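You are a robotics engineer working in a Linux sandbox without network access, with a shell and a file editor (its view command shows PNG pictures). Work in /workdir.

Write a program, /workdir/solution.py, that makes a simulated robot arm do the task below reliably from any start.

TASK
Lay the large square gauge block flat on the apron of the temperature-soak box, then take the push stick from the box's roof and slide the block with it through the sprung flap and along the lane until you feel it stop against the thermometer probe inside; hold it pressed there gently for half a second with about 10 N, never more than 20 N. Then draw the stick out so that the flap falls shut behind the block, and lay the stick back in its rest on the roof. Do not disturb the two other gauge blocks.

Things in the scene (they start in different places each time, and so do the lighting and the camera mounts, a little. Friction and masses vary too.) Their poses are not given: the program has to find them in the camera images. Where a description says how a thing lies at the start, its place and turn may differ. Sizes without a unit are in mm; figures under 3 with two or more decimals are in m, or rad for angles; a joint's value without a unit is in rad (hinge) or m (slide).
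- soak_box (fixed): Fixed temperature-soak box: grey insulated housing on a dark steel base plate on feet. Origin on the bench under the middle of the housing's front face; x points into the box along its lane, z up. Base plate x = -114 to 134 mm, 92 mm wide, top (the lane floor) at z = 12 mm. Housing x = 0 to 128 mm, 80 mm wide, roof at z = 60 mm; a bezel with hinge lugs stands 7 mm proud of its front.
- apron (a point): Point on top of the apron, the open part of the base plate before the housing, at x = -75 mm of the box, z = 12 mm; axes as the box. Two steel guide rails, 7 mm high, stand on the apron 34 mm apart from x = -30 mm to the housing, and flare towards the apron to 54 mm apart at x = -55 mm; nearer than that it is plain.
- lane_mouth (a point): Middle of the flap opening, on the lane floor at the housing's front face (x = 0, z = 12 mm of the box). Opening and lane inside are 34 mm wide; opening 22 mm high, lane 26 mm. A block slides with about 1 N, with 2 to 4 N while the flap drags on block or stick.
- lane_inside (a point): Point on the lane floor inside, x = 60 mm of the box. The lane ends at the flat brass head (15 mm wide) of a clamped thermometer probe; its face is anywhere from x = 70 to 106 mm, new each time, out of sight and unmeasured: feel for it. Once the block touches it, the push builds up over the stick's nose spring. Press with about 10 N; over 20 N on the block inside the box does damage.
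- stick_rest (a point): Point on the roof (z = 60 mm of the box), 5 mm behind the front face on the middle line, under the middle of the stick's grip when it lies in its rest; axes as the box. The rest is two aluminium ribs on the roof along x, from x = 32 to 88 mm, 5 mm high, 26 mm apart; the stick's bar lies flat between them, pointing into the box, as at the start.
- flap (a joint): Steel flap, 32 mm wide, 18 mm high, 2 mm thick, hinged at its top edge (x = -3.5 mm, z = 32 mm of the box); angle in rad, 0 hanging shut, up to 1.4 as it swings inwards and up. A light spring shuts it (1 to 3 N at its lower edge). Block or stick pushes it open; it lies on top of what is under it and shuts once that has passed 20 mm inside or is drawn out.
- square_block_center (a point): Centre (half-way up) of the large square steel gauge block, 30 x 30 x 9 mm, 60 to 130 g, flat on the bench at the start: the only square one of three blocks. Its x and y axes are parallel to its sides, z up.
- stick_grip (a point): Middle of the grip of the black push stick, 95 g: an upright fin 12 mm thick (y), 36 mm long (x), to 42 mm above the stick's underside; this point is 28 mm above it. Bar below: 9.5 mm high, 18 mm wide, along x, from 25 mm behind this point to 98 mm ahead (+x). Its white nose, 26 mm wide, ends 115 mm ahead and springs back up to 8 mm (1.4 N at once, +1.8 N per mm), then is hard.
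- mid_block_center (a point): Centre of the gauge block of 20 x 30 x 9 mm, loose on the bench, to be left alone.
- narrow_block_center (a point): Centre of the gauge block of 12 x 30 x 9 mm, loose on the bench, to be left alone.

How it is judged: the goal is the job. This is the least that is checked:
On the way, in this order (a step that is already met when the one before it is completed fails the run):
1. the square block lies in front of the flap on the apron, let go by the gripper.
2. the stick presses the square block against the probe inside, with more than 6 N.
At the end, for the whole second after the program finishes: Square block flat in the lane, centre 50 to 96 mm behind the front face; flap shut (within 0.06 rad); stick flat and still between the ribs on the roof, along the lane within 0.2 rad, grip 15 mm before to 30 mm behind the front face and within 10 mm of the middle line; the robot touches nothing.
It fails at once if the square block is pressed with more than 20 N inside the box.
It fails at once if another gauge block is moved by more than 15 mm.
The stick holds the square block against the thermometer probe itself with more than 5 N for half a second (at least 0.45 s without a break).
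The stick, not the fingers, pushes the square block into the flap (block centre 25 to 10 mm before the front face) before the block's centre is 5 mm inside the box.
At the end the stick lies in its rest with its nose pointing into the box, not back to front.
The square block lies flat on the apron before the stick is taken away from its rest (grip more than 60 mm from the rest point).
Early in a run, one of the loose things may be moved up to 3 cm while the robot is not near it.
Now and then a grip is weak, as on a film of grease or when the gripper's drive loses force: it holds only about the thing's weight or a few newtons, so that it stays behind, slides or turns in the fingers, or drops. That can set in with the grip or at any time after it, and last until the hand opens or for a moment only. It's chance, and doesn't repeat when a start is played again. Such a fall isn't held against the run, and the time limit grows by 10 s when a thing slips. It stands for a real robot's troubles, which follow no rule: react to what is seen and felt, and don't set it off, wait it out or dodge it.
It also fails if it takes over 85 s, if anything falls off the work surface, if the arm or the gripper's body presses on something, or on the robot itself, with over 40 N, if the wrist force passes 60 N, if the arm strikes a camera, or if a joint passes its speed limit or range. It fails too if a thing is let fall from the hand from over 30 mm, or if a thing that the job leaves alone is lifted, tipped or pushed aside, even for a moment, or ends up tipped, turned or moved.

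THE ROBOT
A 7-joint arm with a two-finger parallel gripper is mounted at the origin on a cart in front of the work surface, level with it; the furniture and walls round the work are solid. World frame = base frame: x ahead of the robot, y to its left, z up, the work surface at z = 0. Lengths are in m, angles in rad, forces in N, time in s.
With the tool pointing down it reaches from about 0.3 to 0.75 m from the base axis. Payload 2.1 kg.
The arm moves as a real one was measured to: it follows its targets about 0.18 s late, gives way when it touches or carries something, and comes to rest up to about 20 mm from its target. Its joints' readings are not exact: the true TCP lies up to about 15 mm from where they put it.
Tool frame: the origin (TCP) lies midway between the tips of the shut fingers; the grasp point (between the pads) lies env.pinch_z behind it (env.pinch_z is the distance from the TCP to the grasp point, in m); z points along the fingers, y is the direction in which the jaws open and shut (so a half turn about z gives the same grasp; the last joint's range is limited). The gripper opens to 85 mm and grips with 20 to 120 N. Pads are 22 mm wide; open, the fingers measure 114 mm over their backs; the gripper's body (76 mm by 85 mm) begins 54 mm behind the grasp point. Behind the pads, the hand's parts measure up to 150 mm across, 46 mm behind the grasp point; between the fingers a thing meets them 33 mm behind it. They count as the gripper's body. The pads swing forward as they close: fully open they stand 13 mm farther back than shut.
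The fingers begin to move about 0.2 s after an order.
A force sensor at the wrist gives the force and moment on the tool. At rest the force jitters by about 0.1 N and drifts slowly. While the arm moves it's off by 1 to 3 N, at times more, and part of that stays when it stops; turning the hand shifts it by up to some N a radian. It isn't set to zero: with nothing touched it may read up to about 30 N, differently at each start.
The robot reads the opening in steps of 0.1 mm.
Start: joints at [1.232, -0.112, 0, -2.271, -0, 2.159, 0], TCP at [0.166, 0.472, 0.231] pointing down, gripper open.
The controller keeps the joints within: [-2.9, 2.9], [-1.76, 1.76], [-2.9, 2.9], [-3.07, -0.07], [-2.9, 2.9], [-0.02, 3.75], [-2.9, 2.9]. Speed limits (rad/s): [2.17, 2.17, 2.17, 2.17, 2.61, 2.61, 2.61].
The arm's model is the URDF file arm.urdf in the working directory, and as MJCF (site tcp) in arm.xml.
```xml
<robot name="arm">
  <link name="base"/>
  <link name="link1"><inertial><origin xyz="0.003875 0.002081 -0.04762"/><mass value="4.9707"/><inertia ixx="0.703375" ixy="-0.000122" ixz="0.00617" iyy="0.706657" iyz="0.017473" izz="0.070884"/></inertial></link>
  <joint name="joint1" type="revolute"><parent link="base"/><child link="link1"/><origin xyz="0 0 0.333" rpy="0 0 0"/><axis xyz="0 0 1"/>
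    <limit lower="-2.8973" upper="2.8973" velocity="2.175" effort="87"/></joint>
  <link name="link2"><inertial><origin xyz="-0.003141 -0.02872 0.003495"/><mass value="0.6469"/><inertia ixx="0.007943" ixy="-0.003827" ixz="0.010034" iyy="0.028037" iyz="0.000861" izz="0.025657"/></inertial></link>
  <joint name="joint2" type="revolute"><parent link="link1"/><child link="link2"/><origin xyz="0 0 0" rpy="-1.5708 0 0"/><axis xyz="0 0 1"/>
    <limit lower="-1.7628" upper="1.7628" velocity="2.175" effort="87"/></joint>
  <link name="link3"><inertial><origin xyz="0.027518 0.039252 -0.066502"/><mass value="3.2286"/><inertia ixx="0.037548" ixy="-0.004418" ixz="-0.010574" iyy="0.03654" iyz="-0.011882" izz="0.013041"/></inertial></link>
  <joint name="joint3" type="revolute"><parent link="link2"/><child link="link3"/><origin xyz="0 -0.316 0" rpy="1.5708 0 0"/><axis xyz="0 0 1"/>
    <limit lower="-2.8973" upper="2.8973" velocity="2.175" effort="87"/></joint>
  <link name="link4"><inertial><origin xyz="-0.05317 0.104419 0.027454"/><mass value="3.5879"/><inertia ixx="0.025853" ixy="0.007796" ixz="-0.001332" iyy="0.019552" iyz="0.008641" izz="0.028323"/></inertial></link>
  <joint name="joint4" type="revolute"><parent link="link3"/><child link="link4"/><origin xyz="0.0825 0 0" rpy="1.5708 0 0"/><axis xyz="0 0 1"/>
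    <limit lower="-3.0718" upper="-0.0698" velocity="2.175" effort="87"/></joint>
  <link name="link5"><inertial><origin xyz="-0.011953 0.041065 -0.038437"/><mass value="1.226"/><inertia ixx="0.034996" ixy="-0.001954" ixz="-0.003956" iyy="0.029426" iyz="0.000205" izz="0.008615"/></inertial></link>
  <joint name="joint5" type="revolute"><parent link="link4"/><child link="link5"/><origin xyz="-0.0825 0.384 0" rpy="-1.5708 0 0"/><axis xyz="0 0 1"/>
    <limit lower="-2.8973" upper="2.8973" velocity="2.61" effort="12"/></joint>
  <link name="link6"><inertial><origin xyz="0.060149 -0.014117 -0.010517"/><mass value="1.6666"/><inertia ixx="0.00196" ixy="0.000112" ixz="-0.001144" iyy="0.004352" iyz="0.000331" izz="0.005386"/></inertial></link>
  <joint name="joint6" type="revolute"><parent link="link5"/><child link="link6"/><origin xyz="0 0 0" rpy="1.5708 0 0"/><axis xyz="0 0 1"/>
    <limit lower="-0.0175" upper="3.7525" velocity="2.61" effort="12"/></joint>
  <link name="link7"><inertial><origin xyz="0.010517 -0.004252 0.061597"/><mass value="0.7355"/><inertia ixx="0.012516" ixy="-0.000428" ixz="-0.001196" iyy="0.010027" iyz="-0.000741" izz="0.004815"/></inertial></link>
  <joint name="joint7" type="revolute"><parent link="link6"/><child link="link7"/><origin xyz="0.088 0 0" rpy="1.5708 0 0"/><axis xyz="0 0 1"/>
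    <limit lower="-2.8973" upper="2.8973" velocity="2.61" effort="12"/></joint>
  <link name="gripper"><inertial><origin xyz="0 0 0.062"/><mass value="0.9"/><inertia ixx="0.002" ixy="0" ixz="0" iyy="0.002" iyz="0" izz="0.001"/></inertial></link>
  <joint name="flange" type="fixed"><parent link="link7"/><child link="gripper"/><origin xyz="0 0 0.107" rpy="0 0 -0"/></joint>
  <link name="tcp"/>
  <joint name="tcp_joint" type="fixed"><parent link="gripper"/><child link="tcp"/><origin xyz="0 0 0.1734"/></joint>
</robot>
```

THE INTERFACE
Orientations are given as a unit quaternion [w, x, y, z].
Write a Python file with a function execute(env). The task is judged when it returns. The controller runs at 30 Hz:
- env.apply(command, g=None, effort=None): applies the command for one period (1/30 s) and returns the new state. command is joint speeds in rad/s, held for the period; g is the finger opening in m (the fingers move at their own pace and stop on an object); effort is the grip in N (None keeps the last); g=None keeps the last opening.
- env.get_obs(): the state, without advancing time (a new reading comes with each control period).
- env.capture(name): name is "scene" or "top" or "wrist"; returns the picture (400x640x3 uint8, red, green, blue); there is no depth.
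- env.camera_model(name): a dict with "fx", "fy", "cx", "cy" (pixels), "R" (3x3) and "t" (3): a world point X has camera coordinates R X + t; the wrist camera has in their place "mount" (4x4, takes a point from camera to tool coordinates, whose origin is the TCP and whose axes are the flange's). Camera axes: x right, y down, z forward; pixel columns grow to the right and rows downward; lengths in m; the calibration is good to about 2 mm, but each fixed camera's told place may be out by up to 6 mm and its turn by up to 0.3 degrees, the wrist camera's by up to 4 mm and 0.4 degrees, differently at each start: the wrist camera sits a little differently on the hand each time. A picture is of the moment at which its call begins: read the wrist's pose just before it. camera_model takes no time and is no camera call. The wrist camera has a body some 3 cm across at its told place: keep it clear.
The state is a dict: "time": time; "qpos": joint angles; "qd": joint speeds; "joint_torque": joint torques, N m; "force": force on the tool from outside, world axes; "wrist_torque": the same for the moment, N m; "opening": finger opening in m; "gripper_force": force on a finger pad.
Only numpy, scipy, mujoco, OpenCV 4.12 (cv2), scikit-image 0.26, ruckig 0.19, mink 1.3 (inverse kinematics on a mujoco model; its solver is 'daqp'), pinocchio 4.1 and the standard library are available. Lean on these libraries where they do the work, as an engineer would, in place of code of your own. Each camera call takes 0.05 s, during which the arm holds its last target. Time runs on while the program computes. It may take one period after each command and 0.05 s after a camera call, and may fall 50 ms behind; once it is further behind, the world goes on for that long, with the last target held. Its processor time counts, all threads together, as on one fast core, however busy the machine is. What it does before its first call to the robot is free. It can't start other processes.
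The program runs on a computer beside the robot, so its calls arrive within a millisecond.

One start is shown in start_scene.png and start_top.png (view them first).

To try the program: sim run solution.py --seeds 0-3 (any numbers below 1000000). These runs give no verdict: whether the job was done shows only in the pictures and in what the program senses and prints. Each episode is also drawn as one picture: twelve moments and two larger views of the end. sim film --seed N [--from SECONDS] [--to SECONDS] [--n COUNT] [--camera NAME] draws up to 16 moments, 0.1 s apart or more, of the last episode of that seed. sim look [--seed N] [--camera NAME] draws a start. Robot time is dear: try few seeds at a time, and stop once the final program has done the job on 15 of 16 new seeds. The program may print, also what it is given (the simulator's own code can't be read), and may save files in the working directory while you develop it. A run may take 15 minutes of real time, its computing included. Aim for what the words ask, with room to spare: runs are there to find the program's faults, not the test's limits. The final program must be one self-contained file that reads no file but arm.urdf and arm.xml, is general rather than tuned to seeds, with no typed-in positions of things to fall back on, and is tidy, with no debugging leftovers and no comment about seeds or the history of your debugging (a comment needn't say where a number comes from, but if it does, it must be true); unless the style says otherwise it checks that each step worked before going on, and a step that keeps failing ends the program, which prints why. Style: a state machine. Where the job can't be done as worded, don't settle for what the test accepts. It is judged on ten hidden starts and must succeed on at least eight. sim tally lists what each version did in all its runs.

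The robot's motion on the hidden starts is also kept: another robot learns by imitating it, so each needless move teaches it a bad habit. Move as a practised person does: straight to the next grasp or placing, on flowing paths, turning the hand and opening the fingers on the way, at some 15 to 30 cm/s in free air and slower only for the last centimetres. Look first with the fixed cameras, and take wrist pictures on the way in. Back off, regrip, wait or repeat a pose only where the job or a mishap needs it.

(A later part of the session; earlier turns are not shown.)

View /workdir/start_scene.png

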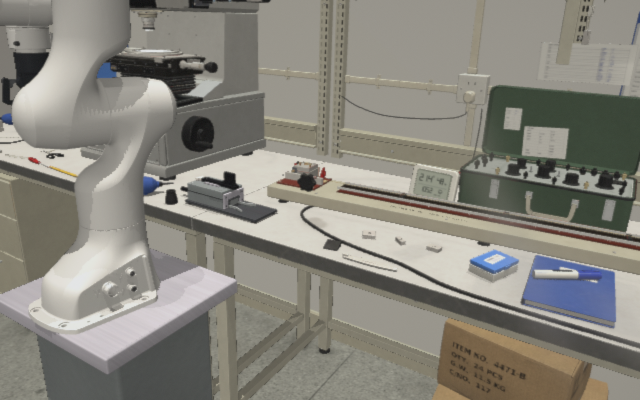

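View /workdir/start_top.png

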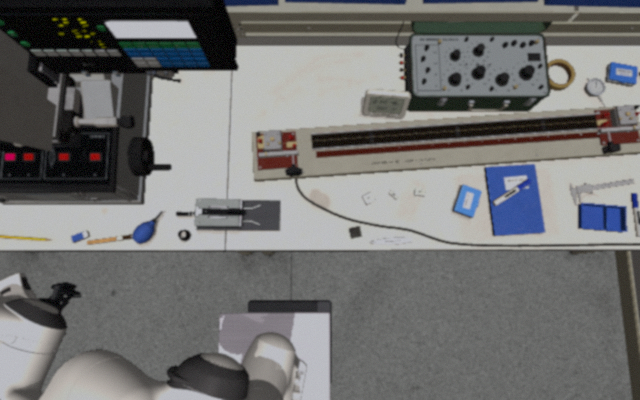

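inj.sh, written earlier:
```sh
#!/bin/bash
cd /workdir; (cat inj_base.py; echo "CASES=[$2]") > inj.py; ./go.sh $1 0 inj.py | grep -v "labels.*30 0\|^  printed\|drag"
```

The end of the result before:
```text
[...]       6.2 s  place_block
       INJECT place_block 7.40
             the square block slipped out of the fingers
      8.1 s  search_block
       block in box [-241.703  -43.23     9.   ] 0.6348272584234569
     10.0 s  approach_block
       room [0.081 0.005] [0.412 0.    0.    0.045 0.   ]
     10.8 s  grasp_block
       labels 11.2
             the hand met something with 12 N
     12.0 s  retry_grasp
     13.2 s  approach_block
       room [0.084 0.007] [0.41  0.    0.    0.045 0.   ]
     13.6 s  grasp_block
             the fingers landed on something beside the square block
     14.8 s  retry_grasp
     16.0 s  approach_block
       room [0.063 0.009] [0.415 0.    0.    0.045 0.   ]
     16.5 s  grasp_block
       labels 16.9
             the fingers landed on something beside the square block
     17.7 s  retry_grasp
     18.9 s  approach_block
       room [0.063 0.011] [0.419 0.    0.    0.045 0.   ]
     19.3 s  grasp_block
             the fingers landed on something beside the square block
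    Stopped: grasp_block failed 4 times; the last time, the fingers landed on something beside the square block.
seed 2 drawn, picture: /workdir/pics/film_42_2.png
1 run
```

```bash
cd /workdir; sim film --seed 2 --from 7 --to 12.2 --n 12 --camera wrist; OMP_NUM_THREADS=1 python v6.py 2 7.2 8.6 | cut -c1-100;  OMP_NUM_THREADS=1 python v6.py 2 11 12 | cut -c1-100; grep labels out.txt | head -12
```

View /workdir/pics/part_4_2.png

```text
picture: /workdir/pics/part_4_2.png
7.23 [-28.9  77.9  39.7] [2.4 0.  0. ] err [-4.8 14.1 -0.6] [ 0.2  1.3 -0.7] [ 0.3 -0.4 -0.  -0.6 -0
7.30 [-34.   90.6  40.2] [ 2.33  0.   -0.  ] err [-5.  14.1 -0.1] [ 0.9  1.2 -0.3] [ 0.3 -0.3  0.  -
7.37 [-39.1 103.4  40.5] [ 2.25  0.   -0.  ] err [-5.1 14.   0.2] [-0.7  1.6 -1. ] [ 0.3 -0.3 -0.  -
7.43 [-44.2 116.3  40.6] [ 2.18  0.   -0.  ] err [-5.3 14.   0.2] [-0.1  0.4 -0.8] [ 0.3 -0.3  0.  -
7.50 [-49.3 129.1  40.5] [ 2.11  0.   -0.  ] err [-5.4 14.1  0. ] [ 0.9  1.8 -1.6] [ 0.3 -0.3  0.  -
7.57 [-54.2 142.   40.3] [ 2.03  0.   -0.  ] err [-5.5 14.2 -0.2] [ 0.7  1.9 -0.6] [ 0.3 -0.3 -0.  -
7.63 [-59.2 154.7  40.2] [ 1.96  0.   -0.  ] err [-5.5 14.2 -0.3] [ 0.4  1.7 -0.5] [ 0.3 -0.3  0.  -
7.70 [-63.7 167.   40.6] [ 1.89  0.   -0.  ] err [-5.2 14.1  0. ] [-0.1  2.8 -0.7] [ 0.3 -0.3 -0.  -
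7.77 [-68.2 179.2  41.2] [ 1.82  0.   -0.  ] err [-4.9 13.8  0.6] [-1.5  2.8 -0.8] [ 0.3 -0.3 -0.  -
7.83 [-72.8 191.2  41.7] [ 1.75  0.   -0.  ] err [-4.8 13.4  1. ] [-1.   0.2 -0.5] [ 0.3 -0.3  0.  -
7.90 [-77.6 203.2  41.9] [ 1.68  0.   -0.  ] err [-4.9 13.2  1.1] [-2.   1.3  0.1] [ 0.4 -0.2 -0.  -
7.97 [-82.4 215.1  41.8] [ 1.61  0.   -0.  ] err [-4.9 13.   1. ] [-0.6  2.   0.2] [ 0.4 -0.2 -0.  -
8.03 [-87.1 226.7  41.6] [ 1.55  0.   -0.  ] err [-4.9 12.3  0.8] [-0.8  3.7  0.4] [ 0.3 -0.2  0.  -
8.10 [-91.4 237.3  41.4] [1.48 0.   0.  ] err [-4.5 10.7  0.5] [0.8 3.  1.8] [ 0.3 -0.2  0.  -0.3 -0
8.17 [-94.8 247.5  41.1] [1.43 0.   0.  ] err [-3.7  9.6  0.1] [-0.3  1.9 -0.2] [ 0.3 -0.1 -0.  -0.2
8.23 [-96.8 257.5  40.6] [1.4 0.  0. ] err [-2.4  9.3 -0.2] [-0.4  3.7 -0.1] [ 0.3 -0.1  0.  -0.1 -0
8.30 [-97.6 265.6  40.3] [1.37 0.   0.  ] err [-1.9  7.9 -0.2] [-0.5  5.4 -0.1] [ 0.2 -0.   0.  -0.1
8.37 [-97.9 269.4  40.1] [1.36 0.   0.  ] err [-1.2  4.2 -0.1] [-0.4  4.8 -0.5] [ 0.1  0.  -0.  -0. 
8.43 [-97.9 269.5  40.2] [1.36 0.   0.  ] err [-0.7  1.5  0. ] [ 0.1  3.1 -0.3] [-0.  0. -0. -0.  0.
8.50 [-97.9 269.1  40.2] [1.36 0.   0.  ] err [-0.7  0.8  0. ] [ 0.2  3.1 -0.4] [-0.   0.   0.  -0. 
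8.57 [-98.  268.5  40.2] [1.36 0.   0.  ] err [-0.8  0.3  0. ] [ 0.2  3.1 -0.4] [-0. -0. -0. -0. -0.
11.03 [-2.8  3.1 55.3] [0.48 0.   0.  ] err [ 1.  -2.3 -7.6] [1.1 4.5 0.2] [-0.   0.3  0.   0.1 -0. 
11.10 [-1.3  1.6 48.6] [0.44 0.   0.  ] err [ 0.8 -1.5 -7.8] [0.2 4.5 0.1] [-0.   0.3 -0.   0.1  0. 
11.17 [-0.4  0.9 41.5] [0.42 0.   0.  ] err [ 0.5 -0.5 -8. ] [0.9 4.9 0.1] [-0.   0.3  0.   0.   0. 
11.28 [-0.2  0.8 29.1] [0.41 0.   0.  ] err [  0.1   0.3 -13.3] [0.6 5.2 0.2] [ 0.   0.3  0.  -0.   
11.35 [-0.7  0.9 22.5] [0.41 0.   0.  ] err [-0.7  0.9 -7.6] [ 0.6  4.4 -1.1] [ 0.   0.2  0.   0.   
11.42 [-0.9  1.  17.3] [0.41 0.   0.  ] err [-0.9  1.  -6.5] [ 1.7  4.9 -0.4] [ 0.   0.2  0.   0.   
11.48 [-0.6  0.9 13.5] [0.41 0.   0.  ] err [-0.6  0.9 -5.1] [ 1.2  4.8 -0.5] [ 0.   0.1  0.   0.  -
11.55 [-0.1  0.8 10.9] [0.41 0.   0.  ] err [-0.1  0.8 -3.7] [ 1.5  4.6 -0.1] [ 0.   0.1  0.   0.  -
11.62 [0.1 0.7 8.8] [0.41 0.   0.  ] err [ 0.1  0.7 -2.8] [ 1.7  4.9 -0.7] [-0.   0.1  0.   0.   0. 
11.68 [0.2 0.6 7.2] [ 0.41  0.   -0.  ] err [ 0.2  0.6 -2. ] [-3.4  5.7 12. ] [-0.   0.  -0.  -0.   
11.75 [0.3 0.6 7.3] [ 0.41  0.   -0.  ] err [0.3 0.6 0.4] [-4.3  7.  10.6] [-0. -0. -0. -0.  0. -0. 
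11.82 [0.5 0.5 7.7] [ 0.41 -0.   -0.  ] err [0.5 0.6 3.4] [-0.5  5.5  1.4] [ 0. -0. -0. -0. -0.  0. 
11.88 [ 1.   0.3 10. ] [ 0.41 -0.   -0.  ] err [1.  0.2 5.8] [ 1.7  4.1 -0.7] [-0.  -0.2 -0.  -0.1  
11.95 [ 0.8  0.4 12.9] [ 0.41 -0.   -0.  ] err [ 1.5 -0.1  5.4] [1.6 4.5 1.8] [ 0.  -0.1  0.  -0.   
       labels 3.9 20 0.95 0.03 10,66 | 30 0.92 0.04 9,3 |
       labels 4.2 20 0.97 0.03 2,64 | 30 0.96 0.06 0,1 |
       labels 4.4 30 0.96 0.08 0,1 | 20 0.96 0.06 2,64 |
       labels 5.0 30 0.97 0.09 0,1 |
       labels 9.9 30 0.93 0.10 22,-70 |
       labels 10.0 30 0.93 0.07 0,-0 |
       labels 10.3 30 0.96 0.07 -0,-0 |
       labels 10.5 30 0.96 0.05 0,-0 |
       labels 11.2
       labels 13.2 30 0.95 0.06 0,-0 | 20 0.97 0.06 74,-113 |
       labels 13.5 30 0.97 0.08 0,-0 |
       labels 14.1 30 0.91 0.07 -0,1 |
```

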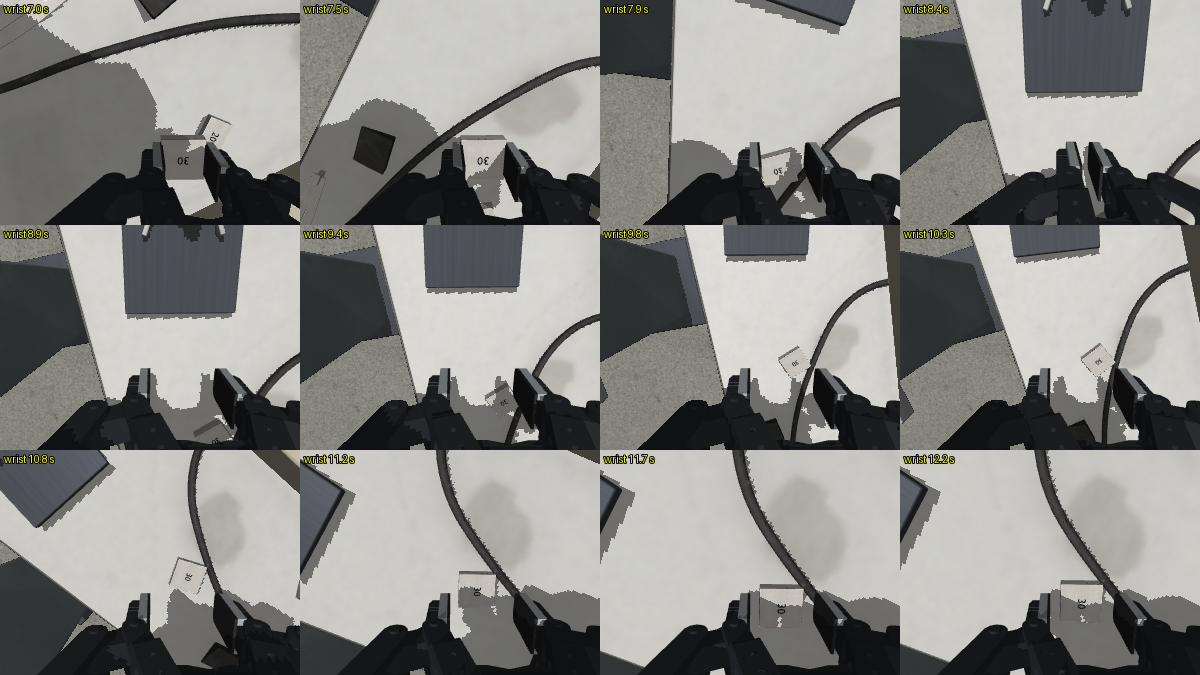

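```bash
cd /workdir; python - <<'E'
from ed import sub
sub('src/f_job.py',("""        options += [Grasp(side + twist, lean, 0, self.OPENING, True)
                    for side in sides for twist in (-0.3, 0, 0.3) for lean in (0.45, 0.7)]
""","""        options += [Grasp(side + twist, lean, 0, self.OPENING + 5 * MM * (abs(twist) > 0.3), True)
                    for side in sides for twist in (-0.6, -0.3, 0, 0.3, 0.6) for lean in (0, 0.45, 0.7)]
"""),
("""        tips = np.concatenate([tips, tips + (self.PULL_OUT * pull[:, None] * ahead)[:, None]], axis=1)
""","""        tips = np.concatenate([tips + (way * pull[:, None] * ahead)[:, None] for way in (5 * MM, self.PULL_OUT)], axis=1)
"""),
("cost += 0.5 * np.clip(self.wanted_room - self.bench","cost += 0.8 * np.clip(self.wanted_room - self.bench"),
("""        cost += pull * (8 * MM if self.views else 1)
""","""        cost += pull * (8 * MM + 0.5 * (opening - self.OPENING) if self.views else 1)
        for failed in self.failed_grasps:
            cost += 12 * MM * ((abs(wrap(heading - failed.heading, np.pi)) < 0.15) & (pull == failed.pull))
"""),
("""        self.grasp, self.wanted_room, self.others, self.views = None, 7 * MM, {}, []
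""","""        self.grasp, self.failed_grasps, self.wanted_room = None, [], 7 * MM
        self.others, self.views = {}, []
"""),
("""        self.back_away()
        self.wanted_room += 4 * MM
""","""        self.failed_grasps.append(self.grasp)
        self.wanted_room += 4 * MM
        self.back_away()
"""),
("""        self.follow(0.1)
        self.back_away()
""","""        self.follow(0.1)
        self.failed_grasps = []
        self.back_away()
"""),
("""        out = np.array([np.cos(grasp[3])""","""        arm.grip(self.grasp.opening)
        out = np.array([np.cos(grasp[3])"""),
("BLOCK_SIDE + 3 * MM, self.BLOCK_EFFORT, tolerance=8 * MM","BLOCK_SIDE + 4 * MM, self.BLOCK_EFFORT, tolerance=9 * MM"),
("enough = min(arm.obs[\"opening\"] + 6 * MM, self.OPENING - 3 * MM)\n        arm.grip(self.OPENING)","""opening = max(self.OPENING, arm.obs["opening"] + 8 * MM * (name in scene.in_hand))
        enough = min(arm.obs["opening"] + 6 * MM, opening - 3 * MM)
        arm.grip(opening)"""),
("""        if name in scene.in_hand:
            scene.put(name, scene.world(name, arm.q), np.zeros(6))
        opening = max(self.OPENING, arm.obs["opening"] + 8 * MM * (name in scene.in_hand))
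""","""        opening = self.OPENING
        if name in scene.in_hand:
            scene.put(name, scene.world(name, arm.q), np.zeros(6))
            opening = max(opening, arm.obs["opening"] + 8 * MM)
"""),
("""        self.grasp = Grasp(heading, 0, 0, self.OPENING, False)
""","""        self.grasp, self.views = Grasp(heading, 0, 0, self.OPENING, False), []
"""),
("Reach in low under what overhangs the block, and slide it out to where it can be gripped upright.","Come in low from the free side of a hemmed-in block, and slide it out to where it can be gripped."))
E
./inj.sh 2 "('place_block',1.2,.4,4,1),('line_up',-.0,.7,3,1),('draw_out',0.,1.0,3,1)"
```

```text
seed 2: stopped at 61.93 s: the program stopped with an error, or used up its computing time (61.93 s, 0.39 s of it while the program computed)
  peaks (forces smoothed over 0.04 s; joint_speed as a share of its limit): {'wrist_N': 10.76, 'joint_speed': 0.56}
    Traceback (most recent call last):
      File "/workdir/dev.py", line 1814, in execute
        pickle.dump((cams, r.log, r.pics), open(fn, 'wb'))
        ~~~~~~~~~~~^^^^^^^^^^^^^^^^^^^^^^^^^^^^^^^^^^^^^^^
    OSError: [Errno 27] File too large
      0.0 s  survey
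      0.6 s  fly_to_block
      3.9 s  approach_block
       room [0.031 0.   ] [2.828 0.    0.    0.045 0.   ]
      4.6 s  grasp_block
       offset [ 0.751 -0.57   5.129] 0.028386
      6.2 s  place_block
       INJECT place_block 7.44
             the square block slipped out of the fingers
      8.1 s  search_block
       block in box [-237.331  -43.289    9.   ] 0.5322647129666169
     10.0 s  approach_block
       room [0.077 0.007] [0.307 0.    0.    0.045 0.   ]
     10.9 s  grasp_block
             the fingers landed on something beside the square block
     12.1 s  retry_grasp
     13.3 s  approach_block
       room [0.045 0.011] [1.889 0.    0.    0.045 0.   ]
     14.7 s  grasp_block
             the fingers landed on something beside the square block
     15.9 s  retry_grasp
     17.1 s  approach_block
       room [0.061 0.014] [2.477 0.    0.    0.05  1.   ]
     17.6 s  pull_block_out
       touch -0.4095658690324144
       reached [ 2.588 -0.962  0.122]
     23.0 s  approach_block
       room [0.061 0.   ] [1.904 0.    0.    0.045 0.   ]
     23.5 s  grasp_block
       offset [0.653 1.818 5.349] 0.028386
     25.1 s  place_block
       touch -1.3529178596779559
     27.8 s  leave_block
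       block in box [-74.556  -0.968  21.   ] 0.010425474860229045
     28.2 s  take_stick
     29.6 s  grip_stick
       held [-1.866  0.    15.065] [ 0.    -0.001  0.   ] [386.245  54.673] [386.203  54.43 ]
     30.2 s  line_up
       INJECT line_up 30.18
       dot [382.526  60.408] [386.203  54.43 ]
             the stick moved in the fingers
     30.5 s  recheck_hold
       hold [3.691 0.055 1.745] [-0.002  0.029 -0.   ] [381.033  43.858]
     30.8 s  set_down
       touch 3.4836969283665584
     31.4 s  find_stick
       found [ 5.586  0.516 93.455] [-0.001 -0.007 -0.073]
       found [ 6.169 -1.512 88.661] [-0.    -0.002 -0.009]
       found [ 6.089 -1.559 88.521] [ 0.    -0.006 -0.008]
     34.8 s  grip_stick
       held [-2.139  0.    15.145] [0. 0. 0.] [386.151  55.67 ] [385.926  55.698]
     35.4 s  line_up
     37.5 s  push
     39.9 s  press
             pressed with 9.7 N, probe at about x = 91 mm
     42.3 s  draw_out
       INJECT draw_out 42.31
       dot None [385.926  55.698]
             the stick moved in the fingers
     43.2 s  recheck_hold
     43.4 s  set_down
             the stick slipped out of the fingers
     43.6 s  find_stick
       found [-67.264  -2.459  40.   ] [ 0.036 -0.     0.   ]
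       found [-66.874  -2.49   40.   ] [ 0.038 -0.    -0.   ]
       found [-66.877  -2.49   40.   ] [ 0.039 -0.    -0.   ]
     47.7 s  grip_stick
     48.3 s  draw_out
       dot None [386.091  55.216]
             the stick moved in the fingers
     49.0 s  recheck_hold
       hold [ 9.792  0.117 14.582] [ 0.001 -0.001  0.   ] [386.502  17.787]
     49.2 s  set_down
     49.5 s  find_stick
       found [-120.796    0.809   50.495] [ 0.011  0.089 -0.014]
       found [-121.596    1.04    47.713] [ 0.011  0.06  -0.028]
       found [-121.937    0.855   46.016] [ 0.011  0.047 -0.024]
     52.9 s  grip_stick
       held [-2.62   0.    15.485] [0.    0.001 0.   ] [386.219  57.116] [385.76   57.883]
     53.5 s  draw_out
     54.1 s  lay_back
       touch 6.058254792486256
             the stick came down on a rib
     56.8 s  recheck_hold
       hold [-2.55  -0.065 14.132] [-0.001  0.    -0.   ] [385.842  58.   ]
     57.1 s  lay_back
       touch 4.7329456762893605
             the stick came down on a rib
     58.3 s  recheck_hold
       hold [-2.553 -0.085 14.107] [-0.001 -0.002 -0.   ] [385.845  58.002]
     58.6 s  lay_back
       touch 4.370477334730227
             the stick came down on a rib
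     60.0 s  recheck_hold
       hold [-2.561 -0.078 14.026] [-0.001 -0.002 -0.   ] [385.848  58.001]
     60.3 s  lay_back
       touch 4.049165891005221
             the stick came down on a rib
    Stopped: lay_back failed 4 times; the last time, the stick came down on a rib.
seed 2 drawn, picture: /workdir/pics/film_43_2.png
1 run
```

```bash
cd /workdir; python - <<'E'
from ed import sub
sub('src/z_dev.py',("r.log, r.pics)","r.log, r.pics[:3] + r.pics[3:][-105:])"))
sub('src/f_job.py',
("""            cost += 12 * MM * ((abs(wrap(heading - failed.heading, np.pi)) < 0.15) & (pull == failed.pull))
""","""            cost += (pull == failed.pull) * np.where(abs(wrap(heading - failed.heading, np.pi)) < 0.15, 15 * MM, 6 * MM)
"""),
("self.hold, self.hold_bias, self.dot = None, np.eye(4), None\n        self.slips, self.stick_fell = 0, False","self.hold, self.hold_bias, self.dot = None, None, None\n        self.slips, self.stick_fell, self.landed_high = 0, False, False"),
("        held = UPRIGHT @ measured[0] @ self.hold_bias\n","""        if self.hold_bias is None:
            # The first grip, on the stick in its rest, is known exactly: it calibrates the measurement.
            if norm(measured[1] - self.expected_dot(shot)) > 9:
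                return False
            self.hold_bias = inv(measured[0]) @ self.hold
        held = UPRIGHT @ measured[0] @ self.hold_bias
"""),
("""    def stick_dot(self, shot, reach):""","""    def expected_dot(self, shot):
        return self.scene.camera(shot.q).project(carry(self.scene.world("stick", shot.q), STICK_DOT))

    def stick_dot(self, shot, reach):"""),
("""        shot = self.shoot()
        self.dot = scene.camera(shot.q).project(carry(scene.world("stick", shot.q), STICK_DOT))
        if not self.dot_is_hidden():
            measured = self.measure_hold(shot)
            print("   held", (UPRIGHT @ self.hold)[:3, 3] / MM, angles(UPRIGHT @ self.hold), self.dot, measured and measured[1])  #DBG
            if measured is None or norm(measured[1] - self.dot) > 9:
                raise Mishap("the stick does not sit in the fingers as expected")
            self.hold_bias, self.dot = inv(measured[0]) @ self.hold, measured[1]
""","""        print("   held", (UPRIGHT @ self.hold)[:3, 3] / MM, angles(UPRIGHT @ self.hold))  #DBG
        if not (self.dot_is_hidden() or self.adopt_hold(self.shoot())):
            raise Mishap("the stick does not sit in the fingers as expected")
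"""),
("        self.slips, self.stick_fell = 0, False\n        print","        self.slips, self.stick_fell, self.dot = 0, False, None\n        print"),
("""        dot = shot.dot(self.dot, 6.3, 8)
""","""        if self.dot is None and not self.adopt_hold(shot):
            raise Mishap("the stick is not seen in the fingers")
        dot = shot.dot(self.dot, 6.3, 8)
"""),
("""        if self.touch_down(self.stick_pose(self.REST_NOSE, ROOF), self.still_held) > 3.5 * MM:
""","""        high = self.touch_down(self.stick_pose(self.REST_NOSE, ROOF), self.still_held) > 3.5 * MM
        if high and not self.landed_high:
            self.landed_high = True
"""),
("""            trial, guess = scene.pose["stick"], angles(scene.pose["stick"])[0]
            scene.put("stick", stick_through_dot(shot, scene.camera(shot.q), dot, guess),
                      [0.006, 0.006, 0.006, 0.08, 0.08, 0.04])
            if self.see_stick(shot):
                return True
            scene.pose["stick"] = trial
        last = scene.pose["stick"]
""","""            camera = scene.camera(shot.q)
            T = stick_through_dot(shot, camera, dot, angles(last)[0])
            tries = [(T, [0.006, 0.006, 0.006, 0.08, 0.08, 0.04])]
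            # One picture tells the height poorly; a stick that seems to lie nearly flat most likely does.
            for level in np.array([0, FLOOR, ROOF]) + GRIP_HEIGHT:
                flat = frame(camera.lift(dot, level + STICK_DOT[2]), angles(T)[0]) @ frame(-STICK_DOT)
                if abs(level - T[2, 3]) < 14 * MM and abs(angles(T)[1]) < 0.16 and self.support(flat[:3, 3]) == level - GRIP_HEIGHT:
                    tries.insert(0, (flat, [0.003, 0.003, 0.001, 0.01, 0.01, 0.04]))
            for T, spread in tries:
                scene.put("stick", T, spread)
                if self.see_stick(shot):
                    return True
"""),
("""        scene = self.scene
        dot = self.stick_dot(shot, 0.09""","""        scene, last = self.scene, self.scene.pose["stick"]
        dot = self.stick_dot(shot, 0.09"""),
("""            for level in np.array([0, FLOOR, ROOF]) + GRIP_HEIGHT:
                flat = frame(camera.lift(dot, level + STICK_DOT[2]), angles(T)[0]) @ frame(-STICK_DOT)
                if abs(level - T[2, 3]) < 14 * MM and abs(angles(T)[1]) < 0.16 and self.support(flat[:3, 3]) == level - GRIP_HEIGHT:
                    tries.insert(0, (flat, [0.003, 0.003, 0.001, 0.01, 0.01, 0.04]))
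""","""            level = self.ground(carry(T, [0.03, 0, 0])) + GRIP_HEIGHT
            if abs(level - T[2, 3]) < 15 * MM and abs(angles(T)[1]) < 0.16:
                flat = frame(camera.lift(dot, level + STICK_DOT[2]), angles(T)[0]) @ frame(-STICK_DOT)
                tries.insert(0, (flat, [0.003, 0.003, 0.001, 0.01, 0.01, 0.04]))
"""),
('''    def block_top(self, point):
        """Height of the top of a block lying at this place: on the bench or on the box's plate."""
        x, y, _ = carry(inv(self.scene.pose["box"]), point)
        return BLOCK_HEIGHT + FLOOR * (PLATE[0, 0] < x < 0 and abs(y) < PLATE[1, 1])
''','''    def ground(self, point):
        """Height of the bench, the box's plate or its roof at this place."""
        x, y, _ = carry(inv(self.scene.pose["box"]), point)
        if not (PLATE[0, 0] < x < PLATE[1, 0] and abs(y) < PLATE[1, 1]):
            return 0.0
        return FLOOR if x < 0 else ROOF
'''),
("self.block_top([*xy, 0])","self.ground([*xy, 0]) + BLOCK_HEIGHT"),("self.block_top(T[:3, 3])","self.ground(T[:3, 3]) + BLOCK_HEIGHT"))
E
./inj.sh 3 "('push',1.9,1.2,3,1),('draw_out',0.,1.0,3,1)"
```

```text
seed 3: ran (41.3 s, 0.38 s of it while the program computed)
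  peaks (forces smoothed over 0.04 s; joint_speed as a share of its limit): {'wrist_N': 10.44, 'joint_speed': 0.53}
      0.0 s  survey
      0.5 s  fly_to_block
      4.2 s  approach_block
       labels 4.2 12 0.93 0.18 32,61 | 20 0.91 0.04 -14,77 |
       room [0.027 0.   ] [2.797 0.    0.    0.045 0.   ]
      4.8 s  grasp_block
       offset [1.009 0.156 5.155] 0.028386
      6.4 s  place_block
       touch -1.3978127501810336
     10.1 s  leave_block
       block in box [-75.808  -1.299  21.   ] 0.012572747760393188
     10.4 s  take_stick
     11.9 s  grip_stick
       held [-0.815  0.    15.55 ] [ 0.    -0.002  0.   ]
       hold [-0.815 -0.    15.55 ] [ 0.    -0.002  0.   ] [385.858  40.043]
     12.4 s  line_up
     14.5 s  push
       INJECT push 16.43
     17.0 s  press
             the stick slipped out of the fingers
     17.9 s  find_stick
       found [-67.807  -0.306  40.   ] [ 0.018 -0.     0.   ]
       found [-69.302  -0.339  40.   ] [ 0.018 -0.    -0.   ]
       found [-69.594  -0.345  40.   ] [ 0.018 -0.     0.   ]
     21.9 s  grip_stick
             the fingers closed to 0 mm, not 12 mm
     22.6 s  find_stick
       found [-97.802   0.811  50.67 ] [ 0.018  0.028 -0.034]
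       found [-98.761  -0.206  43.919] [ 0.02   0.013 -0.015]
       found [-99.26   -0.659  41.211] [ 0.022 -0.009 -0.006]
     26.7 s  grip_stick
       held [-2.346  0.    15.041] [0. 0. 0.]
       hold [-2.341  0.072 14.866] [0.    0.012 0.   ] [384.198  46.452]
     27.3 s  push
     28.2 s  press
             pressed with 9.7 N, probe at about x = 73 mm
     29.9 s  draw_out
       INJECT draw_out 29.87
       dot None [384.198  46.452]
             the stick moved in the fingers
     30.6 s  recheck_hold
     30.9 s  set_down
             the stick slipped out of the fingers
     31.1 s  find_stick
       found [-67.813  -1.19   40.   ] [ 0.015 -0.     0.   ]
       found [-72.604  -1.376  40.   ] [0.02 0.   0.  ]
       found [-73.747  -1.432  40.   ] [0.023 0.    0.   ]
     35.2 s  grip_stick
       held [-1.902  0.    15.249] [0. 0. 0.]
     35.8 s  draw_out
       hold [-2.002  0.093 15.934] [ 0.001 -0.004  0.   ] [384.961  43.602]
     36.6 s  lay_back
       touch 0.6622425554477368
     39.1 s  leave_stick
       stick in box True [ 4.769 -1.959 88.   ] [ 0.004 -0.     0.   ]
       labels 39.9
    Done: the block is in the box and the stick is back in its rest.
seed 3 drawn, picture: /workdir/pics/film_44_3.png
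1 run
```

```bash
cd /workdir; python - <<'E'
from ed import sub
sub('src/c_scene.py',('''spread is the deviation of its shift and turn."""
        slot = self.SLOT[name]
''','''spread is the deviation of its shift and turn, in its own axes."""
        slot, axes = self.SLOT[name], np.kron(np.eye(2), T[:3, :3])
'''),("self.cov[slot, slot] = np.diag(np.maximum(spread, 1e-5) ** 2)","self.cov[slot, slot] = axes * np.maximum(spread, 1e-5) ** 2 @ axes.T"),
("Of the given state steps for a thing's pose, the one","Of the given steps for a thing's pose, in its own axes, the one"),
("""        pixel, normal, half_width = shot.geometry(camera, T, rows)
        slopes""","""        steps = steps @ np.kron(np.eye(2), self.pose[name][:3, :3]).T
        pixel, normal, half_width = shot.geometry(camera, T, rows)
        slopes"""))
E
cat > v8.py <<'E'
from show import *
exec(open('src/e_arm.py').read()+open('src/f_job.py').read())
s=sys.argv[1]; c,l,p=load(s); out=[]
for t in map(float,sys.argv[2:]):
    x=[x for x in p if x['n']=='wrist' and x['o']['time']>t][0]
    J=Job.__new__(Job); S=J.scene=Scene(c['wrist']); S.joints=x['joints'].copy(); S.pose=dict(x['pose']); S.cov=x['cov'].copy(); S.in_hand=set(x['in_hand']); J.stick_fell=True
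    sh=Shot(x['im'],x['o']); print(x['o']['time'],'box',S.fit(sh,'box'),'exp',(inv(S.pose['box'])@S.pose['stick'])[:3,3]*1e3,'dot',J.stick_dot(sh,.09)); t0=time.process_time()
    ok=J.locate_stick(sh); T=inv(S.pose['box'])@S.pose['stick']; print(ok,T[:3,3]*1e3,angles(T),S.debug[-1],time.process_time()-t0)
    out.append(draw(sh,[S.debug],1.5)[:,200:830])
cv2.imwrite('m.png',np.hstack(out))
E
OMP_NUM_THREADS=1 python v8.py 3 18 22.7 31.2
```

View /workdir/m.png

```text
19.7333 box True exp [-62.59  -0.27  40.  ] dot None
True [-66.92  -0.29  40.  ] [ 0.02  0.   -0.  ] 1.0 0.015308240000000028
24.3833 box True exp [-69.6   -0.27  40.  ] dot [351.05 138.86]
True [-97.8    0.81  50.67] [ 0.02  0.03 -0.03] 0.9850746268656716 0.03946584999999997
32.9667 box True exp [-132.95   -1.59   40.  ] dot None
True [-86.87  -1.65  40.  ] [0.02 0.   0.  ] 0.9074074074074074 0.014614110000000013
```

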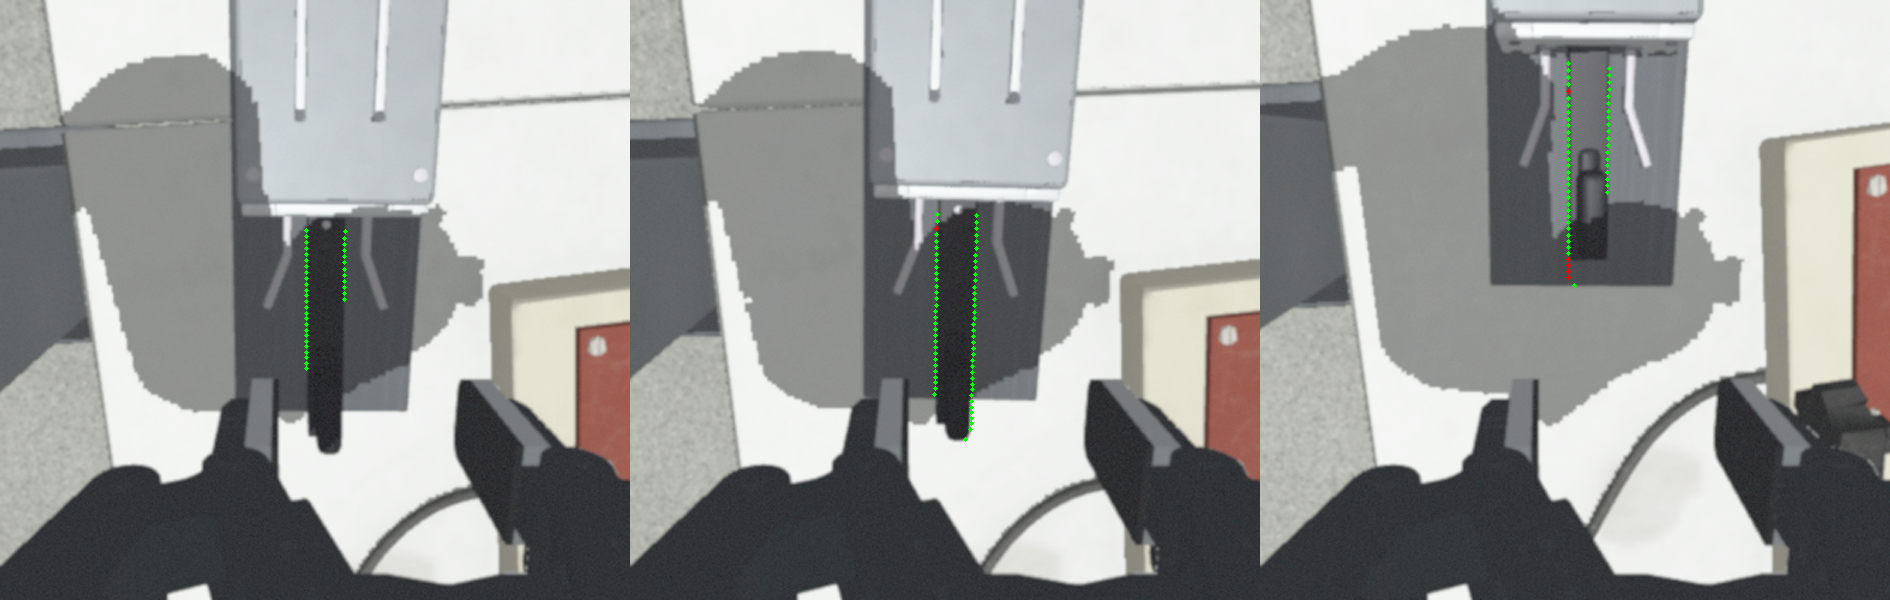

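```bash
cd /workdir; python - <<'E'
from ed import sub
sub('src/c_scene.py',('''def lattice(''','''def stick_by_tail(shot, camera, T):
    """The pose T of a stick that points into the box, slid along itself to where its dark sides are seen to end."""
    xs = np.arange(30, -80, -1) * MM
    darker = []
    for side in (1, -1):
        inner, outer = (sample(shot.smooth, camera.project(carry(T, np.c_[xs, 0 * xs + side * y, 0 * xs + z])))
                        for y, z in ((7 * MM, BAR[1, 2]), (13 * MM, BAR[:, 2].mean())))
        darker.append(np.log((outer + 8) / (inner + 8)))
    tail = xs[np.cumsum(np.clip(np.min(darker, axis=0), 0, 0.12) - 0.06).argmax()]
    return T @ frame([tail - BAR[0, 0], 0, 0])


def lattice('''))
sub('src/f_job.py',("""[-0.068, 0, FLOOR + GRIP_HEIGHT]), [0.03, 0.002, 0, 0, 0, 0.03])
        if self.see_stick(shot, lattice((0.042, 0.001), (0.006, 0.001), None, None, None, (0.06, 0.02))):
            return True
""","""[-0.06, 0, FLOOR + GRIP_HEIGHT]), [0, 0.002, 0, 0, 0, 0.03])
        if scene.fit(shot, "stick", lattice(None, (0.006, 0.001), None, None, None, (0.06, 0.02))):
            scene.put("stick", stick_by_tail(shot, scene.camera(shot.q), scene.pose["stick"]), [0.001, 0.002, 0, 0, 0, 0.02])
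            return True
"""))
E
cat >> v8.py <<'E'
x=[x for x in p if x['n']=='wrist' and x['o']['time']>22.7][0]
S=J.scene=Scene(c['wrist']); S.joints=x['joints'].copy(); S.pose=dict(x['pose']); S.cov=x['cov'].copy(); S.in_hand=set(x['in_hand']);sh=Shot(x['im'],x['o']);S.fit(sh,'box')
T=stick_through_dot(sh,S.camera(sh.q),J.stick_dot(sh,.09),angles(S.pose['stick'])[0]); T=inv(S.pose['box'])@T; print(T[:3,3]*1e3,angles(T))
J.stick_dot=lambda *a:None; J.locate_stick(sh); print((inv(S.pose['box'])@S.pose['stick'])[:3,3]*1e3)
E
OMP_NUM_THREADS=1 python v8.py 3 18 22.7 31.2
```

```text
19.7333 box True exp [-62.59  -0.27  40.  ] dot None
True [-99.84  -0.88  40.  ] [ 0.02  0.   -0.  ] 1.0 0.007231959999999982
24.3833 box True exp [-69.6   -0.27  40.  ] dot [351.05 138.86]
True [-97.8    0.81  50.67] [ 0.02  0.03 -0.03] 0.9850746268656716 0.04286939000000001
32.9667 box True exp [-132.95   -1.59   40.  ] dot None
True [-73.97  -1.11  40.  ] [ 0.01  0.   -0.  ] 0.85 0.0072727499999999945
[-97.26   0.62  58.  ] [0.02 0.   0.  ]
[-97.87  -0.82  40.  ]
```

```bash
cd /workdir; python - <<'E'
from ed import sub
sub('src/f_job.py',("abs(level - T[2, 3]) < 15 * MM and abs(angles(T)[1]) < 0.16","abs(level - T[2, 3]) < 25 * MM and abs(angles(T)[1]) < 0.16"))
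E
./inj.sh 5 "('line_up',.9,.5,3,1),('lay_back',.7,.07,.3,0)" | tail -n +12; ./inj.sh 6 "('line_up',.4,.07,.3,0),('lay_back',.9,.5,3,1)" | tail -n +12
```

```text
       block in box [-76.302  -1.659  21.   ] 0.011234870991490897
     11.3 s  take_stick
     12.8 s  grip_stick
       held [-1.524  0.    15.464] [ 0.    -0.001  0.   ]
       hold [-1.524  0.    15.464] [-0.    -0.001 -0.   ] [388.08   34.859]
     13.3 s  line_up
       INJECT line_up 14.28
       dot None [388.08   34.859]
             the stick moved in the fingers
     14.8 s  recheck_hold
             the stick slipped out of the fingers
     15.1 s  find_stick
       found [-181.34    -7.767   36.712] [ 0.196 -0.176 -0.049]
       found [-180.914   -8.475   32.191] [ 0.199 -0.2   -0.032]
       found [-180.923   -8.512   32.341] [ 0.199 -0.2   -0.032]
     19.0 s  grip_stick
       held [-1.465  0.    15.396] [ 0.    -0.002  0.   ]
       hold [-1.469  0.025 15.224] [0.001 0.018 0.   ] [386.893  36.43 ]
     19.6 s  line_up
     21.5 s  push
     23.9 s  press
             pressed with 9.3 N, probe at about x = 72 mm
     25.6 s  draw_out
     26.5 s  lay_back
       INJECT lay_back 27.18
             the grip on the stick gave way
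     27.8 s  recheck_hold
       hold [-2.828  0.05  14.048] [0.001 0.132 0.   ] [381.307  52.138]
     28.1 s  set_down
       hold [-2.651  0.043 14.076] [0.001 0.131 0.   ] [381.477  51.545]
       hold [-2.652  0.044 13.461] [0.001 0.138 0.   ] [381.158  52.39 ]
       hold [-3.009  0.081 13.782] [0.001 0.129 0.   ] [381.13   52.412]
       hold [-2.766  0.062 13.761] [0.001 0.136 0.   ] [381.119  52.413]
       hold [-2.756  0.06  13.939] [0.001 0.136 0.   ] [381.155  52.404]
       touch 1.7919833721503213
     30.1 s  leave_stick
       stick in box True [ 5.641 -1.579 88.   ] [ 0.002 -0.    -0.   ]
       labels 30.9
    Done: the block is in the box and the stick is back in its rest.
seed 5 drawn, picture: /workdir/pics/film_45_5.png
1 run
     10.1 s  leave_block
       block in box [-76.302  -0.79   21.   ] 0.013456839452981484
     10.4 s  take_stick
     11.8 s  grip_stick
       held [-1.707  0.    15.259] [ 0. -0.  0.]
       hold [-1.707  0.    15.259] [ 0. -0. -0.] [388.968  43.994]
     12.4 s  line_up
       INJECT line_up 12.78
     14.4 s  push
     16.9 s  press
             pressed with 9.6 N, probe at about x = 105 mm
     19.9 s  draw_out
     21.0 s  lay_back
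       INJECT lay_back 21.95
       dot None [388.968  43.994]
             the stick moved in the fingers
     22.5 s  recheck_hold
             the stick slipped out of the fingers
     22.7 s  find_stick
         fit 24.55 stick False None
         fit 25.90 stick False ('0.23', 31)
             the stick was not found
     25.9 s  find_stick
         fit 27.55 stick False None
         fit 28.90 stick False ('0.23', 31)
             the stick was not found
     28.9 s  find_stick
         fit 30.55 stick False None
         fit 31.90 stick False ('0.23', 31)
             the stick was not found
     31.9 s  find_stick
         fit 33.55 stick False None
         fit 34.90 stick False None
             the stick was not found
    Stopped: find_stick failed 4 times; the last time, the stick was not found.
seed 6 drawn, picture: /workdir/pics/film_46_6.png
1 run
```

```bash
cd /workdir; sim film --seed 6 --from 21.8 --to 26 --n 12 --camera wrist; ls -t pics | head -1;  OMP_NUM_THREADS=1 python v8.py 6 23 25 2>&1 | head -5
```

View /workdir/pics/part_5_6.png

```text
picture: /workdir/pics/part_5_6.png
part_5_6.png
24.55 box True exp [ 7.53 -1.09 88.  ] dot None
False [ 7.53 -1.09 88.  ] [-0.  0.  0.] 1.0 0.0053235000000000365
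25.9 box True exp [ 7.4  -1.12 88.  ] dot None
False [ 7.4  -1.12 88.  ] [-0. -0.  0.] 0.22580645161290322 0.007838689999999982
Traceback (most recent call last):
```

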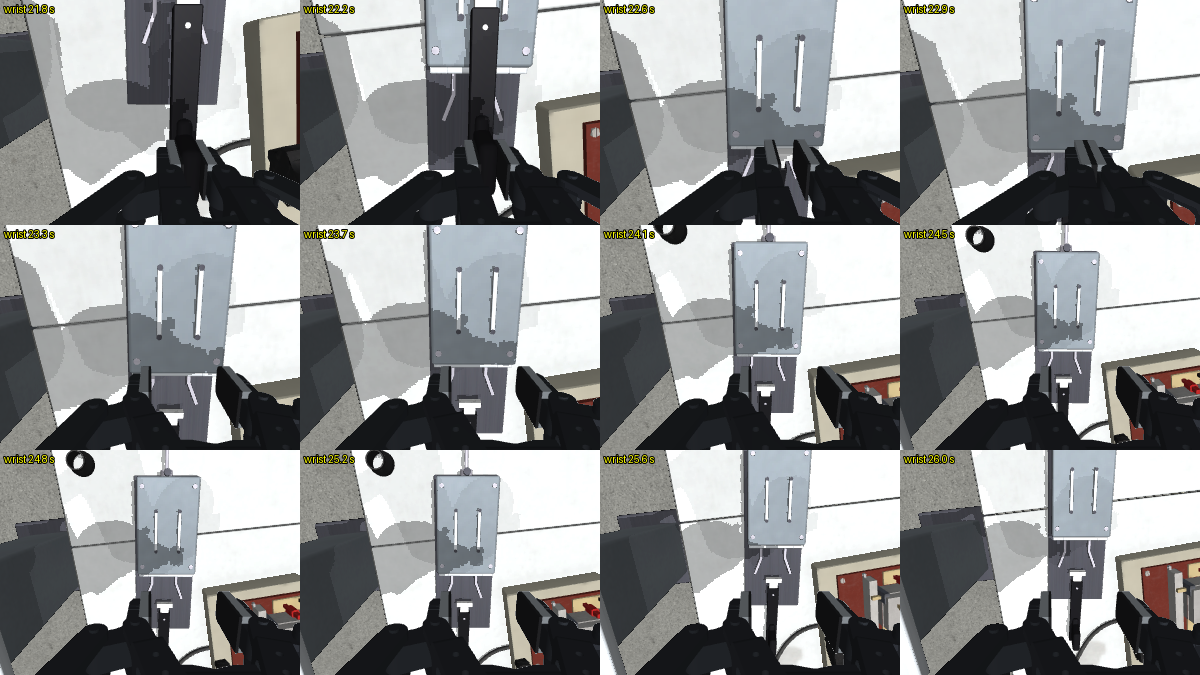

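```bash
cd /workdir; cat > e3.py <<'E'
from ed import sub
s=open('src/c_scene.py').read()
a=s.index('    def dot(self'); b=s.index('def in_picture')
s=s[:a]+'''    def dots(self, near, radius, reach):
        """Pixels of white dots of this radius on black, within reach of near, the clearest first."""
        n = int(reach + 3 * radius)
        patch = cv2.getRectSubPix(self.smooth, (2 * n + 1, 2 * n + 1), tuple(np.rint(near).astype(float)))
        ring = np.max([np.roll(patch, np.rint([1.9 * radius * np.cos(a), 1.9 * radius * np.sin(a)]).astype(int), (0, 1))
                       for a in np.arange(12) * np.pi / 6], axis=0)
        offsets = np.indices(patch.shape)[::-1].transpose(1, 2, 0) - n
        ratio = blur(patch, 0.4 * radius) / (ring + 6) * (norm(offsets, axis=2) <= reach)
        for col, row in peaks(ratio, int(2 * radius), 1.4):
            weight = np.clip((patch - ring[row, col]) / (patch[row, col] - ring[row, col]) - 0.25, 0, 0.4)
            weight *= norm(offsets - offsets[row, col], axis=2) < 1.8 * radius
            pixel = np.rint(near) + (weight[..., None] * offsets).sum((0, 1)) / weight.sum()
            if in_picture(pixel, radius):
                yield pixel


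'''+s[b:]
open('src/c_scene.py','w').write(s)
s=open('src/f_job.py').read()
a=s.index('    def set_down'); b=s.index('def execute')
s=s[:a]+'''    def set_down(self):
        """Put the stick down at the nearest place where it lies safely, and let go of it."""
        arm, nose = self.arm, self.nose()
        self.bump_limit, self.idle_force = 10.0, arm.force()
        to_rest = self.in_box("stick")[0, 3] > -0.03 and nose[2] > ROOF - 0.02
        if self.nose_is_inside():
            arm.give_way(np.zeros(3))
        else:
            if to_rest:
                nose_x, height = self.REST_NOSE, ROOF
            elif self.pressed:
                nose_x, height = self.OUT_NOSE + 5 * MM, FLOOR
            else:
                nose_x, height = nose[0] if self.nose_is_in_lane() else self.block_start - 5 * MM, FLOOR
            self.carry_stick(nose_x, height + 3 * MM)
            self.follow(0.4, stop=self.still_held)
            self.bump_limit = None
            self.touch_down(self.stick_pose(nose_x, height), self.still_held)
        self.let_go("stick")
        return "leave_stick" if to_rest and self.pressed else "find_stick"

    def locate_stick(self, shot):
        """Find the lying stick by its dot or, if that is hidden in the box, by its tail."""
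        scene, last = self.scene, self.scene.pose["stick"]
        camera = scene.camera(shot.q)
        for dot in islice(self.stick_dots(shot, 0.25 if self.stick_fell else 0.05), 6):
            T = stick_through_dot(shot, camera, dot, angles(last)[0])
            tries = [(T, [0.006, 0.006, 0.006, 0.08, 0.08, 0.04])]
            # One picture tells the height poorly; a stick that seems to lie nearly flat most likely does.
            level = self.ground(carry(T, [0.01, 0, 0])) + GRIP_HEIGHT
            if abs(level - T[2, 3]) < 25 * MM and abs(angles(T)[1]) < 0.16:
                flat = frame(camera.lift(dot, level + STICK_DOT[2]), angles(T)[0]) @ frame(-STICK_DOT)
                tries.insert(0, (flat, [0.003, 0.003, 0.002, 0.03, 0.03, 0.04]))
            for T, spread in tries:
                scene.put("stick", T, spread)
                if self.see_stick(shot, least=0.7):
                    return True
        scene.put("stick", scene.pose["box"] @ frame([-0.06, 0, FLOOR + GRIP_HEIGHT]), [0, 0.002, 0, 0, 0, 0.03])
        if scene.fit(shot, "stick", lattice(None, (0.006, 0.001), None, None, None, (0.06, 0.02)), least=0.7):
            scene.put("stick", stick_by_tail(shot, camera, scene.pose["stick"]), [0.001, 0.002, 0, 0, 0, 0.02])
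            return True
        scene.put("stick", last, np.zeros(6))
        return False

    def find_stick(self):
        """Rise above the stick, find it, and come down on its fin again."""
        arm, scene = self.arm, self.scene
        self.let_go("stick")
        self.follow()
        box, last = scene.pose["box"], scene.pose["stick"]
        level = self.ground(carry(last, [0.03, 0, 0])) + GRIP_HEIGHT
        scene.put("stick", frame([*last[:2, 3], level], angles(last)[0]), np.zeros(6))
        views = [box @ frame(place) for place in ([-0.06, 0, 0.21], [-0.17, 0, 0.19], [0.02, 0, 0.21])]
        if not self.stick_fell:
            views.insert(0, scene.pose["stick"] @ frame([0, 0, 0.065]))
        for view in views:
            self.rise_to(level + 0.02)
            arm.go(self.pose_of(view), 0.2, 0.4, 0.3)
            self.follow()
            shot = self.shoot()
            self.see_box(shot)
            if self.locate_stick(shot):
                break
            self.stick_fell = True
        else:
            raise Mishap("the stick was not found")
        for above, speed in ((55 * MM, 0.18), (15 * MM, 0.1)):
            print("   found", self.in_box("stick")[:3, 3] / MM, angles(self.in_box("stick")))  #DBG
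            arm.go(self.stick_grasp(above), speed, 0.35, np.inf)
            self.follow(0.15)
            self.see_stick(self.shoot(), lattice((0.004, 0.001), (0.004, 0.001), None, None, None, (0.04, 0.02)))
        print("   found", self.in_box("stick")[:3, 3] / MM, angles(self.in_box("stick")))  #DBG
        arm.go(self.stick_grasp(), 0.04, 0.3, np.inf)
        free = arm.force(8)[2]
        if self.follow(0.05, stop=lambda: arm.force(2)[2] - free > 5):
            arm.give_way(1 * MM * UP)
        return "grip_stick"


'''+s[b:]
open('src/f_job.py','w').write(s)
sub('src/f_job.py',("""    def stick_dot(self, shot, reach):
""","""    def stick_dots(self, shot, reach):
"""),
("""        pixel = camera.project(dot)
        return shot.dot(pixel, 2.2 * MM * scale, reach * scale) if in_picture(pixel, -reach * scale / 2) else None
""","""        return shot.dots(np.clip(camera.project(dot), 0, [639, 399]), 2.2 * MM * scale, min(reach * scale, 380))
"""),
("def see_stick(self, shot, steps=None):","def see_stick(self, shot, steps=None, least=0.55):"),
('self.scene.fit(shot, "stick", steps):','self.scene.fit(shot, "stick", steps, least=least):'),
("dot = self.stick_dot(shot, 4 * MM)","dot = next(self.stick_dots(shot, 4 * MM), None)"),
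("dot = self.stick_dot(shot, 24 * MM)","dot = next(self.stick_dots(shot, 30 * MM), None)"),
("dot = shot.dot(self.dot, 6.3, 8)","dot = next(shot.dots(self.dot, 6.3, 8), None)"))
sub('src/a_head.py',("namedtuple\n","namedtuple\nfrom itertools import islice\n"))
sub('src/f_job.py',("""        return shot.dots(np.clip(camera.project(dot), 0, [639, 399]), 2.2""","""        return shot.dots(camera.project(dot), 2.2"""))
sub('src/c_scene.py',("""        n = int(reach + 3 * radius)
""","""        if not in_picture(near, -reach / 2):
            return
        n = int(reach + 3 * radius)
"""))
E
python e3.py; sed -i "s/'dot',J.stick_dot(sh,.09)/'dot',list(J.stick_dots(sh,.25))/; /^x=\[x for x in p if x\['n'\]=='wrist' and x\['o'\]\['time'\]>22.7/,\$d" v8.py; OMP_NUM_THREADS=1 python v8.py 6 23 25;  OMP_NUM_THREADS=1 python v8.py 3 18 22.7 31.2; OMP_NUM_THREADS=1 python v8.py 5 15.3;  ./inj.sh 6 "('line_up',.75,4,-.05,1),('lay_back',.9,.5,3,1)" | tail -n +12
```

```text
24.55 box True exp [ 7.53 -1.09 88.  ] dot [array([345.06, 305.16]), array([507.44, 279.28]), array([483.15, 363.81])]
False [ 7.53 -1.09 88.  ] [-0.  0.  0.] 1.0 0.11807512000000003
25.9 box True exp [ 7.4  -1.12 88.  ] dot [array([368.65, 248.91]), array([483.07, 363.38]), array([496.31, 221.93]), array([536.81, 212.  ])]
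True [-169.79    3.44   42.59] [ 0.02 -0.31 -0.13] 0.9122807017543859 0.04728641999999994
19.7333 box True exp [-62.59  -0.27  40.  ] dot []
True [-99.84  -0.88  40.  ] [ 0.02  0.   -0.  ] 1.0 0.018999990000000022
24.3833 box True exp [-69.6   -0.27  40.  ] dot [array([351.05, 138.86])]
True [-99.26  -0.85  40.18] [ 0.02 -0.   -0.01] 0.9827586206896551 0.048420079999999976
32.9667 box True exp [-132.95   -1.59   40.  ] dot [array([468.01, 258.44])]
True [-73.97  -1.11  40.  ] [ 0.01  0.   -0.  ] 0.85 0.051856139999999995
16.8167 box True exp [-217.34    0.87   40.  ] dot [array([347.41,  32.23])]
True [-181.33   -7.77   36.7 ] [ 0.2  -0.18 -0.05] 1.0 0.05522452
     10.0 s  leave_block
       block in box [-76.164  -0.732  21.   ] -0.017299076923175782
     10.4 s  take_stick
     11.8 s  grip_stick
       held [-1.713  0.    15.223] [ 0. -0.  0.]
       hold [-1.713  0.    15.223] [-0. -0. -0.] [388.915  44.016]
     12.3 s  line_up
       INJECT line_up 13.10
     14.4 s  push
     16.9 s  press
             pressed with 9.7 N, probe at about x = 105 mm
     19.9 s  draw_out
     21.0 s  lay_back
       INJECT lay_back 21.95
       dot None [388.915  44.016]
             the stick moved in the fingers
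     22.5 s  recheck_hold
             the stick slipped out of the fingers
     22.7 s  find_stick
       found [-181.096   -1.366   28.118] [-0.013  0.006  0.007]
       found [-180.591   -1.212   29.522] [-0.009 -0.019 -0.001]
       found [-179.055   -0.436   32.441] [-0.005 -0.091 -0.013]
     27.2 s  grip_stick
       held [-1.915  0.    15.339] [0. 0. 0.]
       hold [-3.176  0.071 13.066] [-0.    -0.054  0.   ] [389.726  45.295]
     27.8 s  lay_back
       touch -1.1364130955033025
     30.6 s  leave_stick
       stick in box True [ 7.258 -1.206 88.   ] [ 0.016 -0.    -0.   ]
       labels 31.4
    Done: the block is in the box and the stick is back in its rest.
seed 6 drawn, picture: /workdir/pics/film_47_6.png
1 run
```

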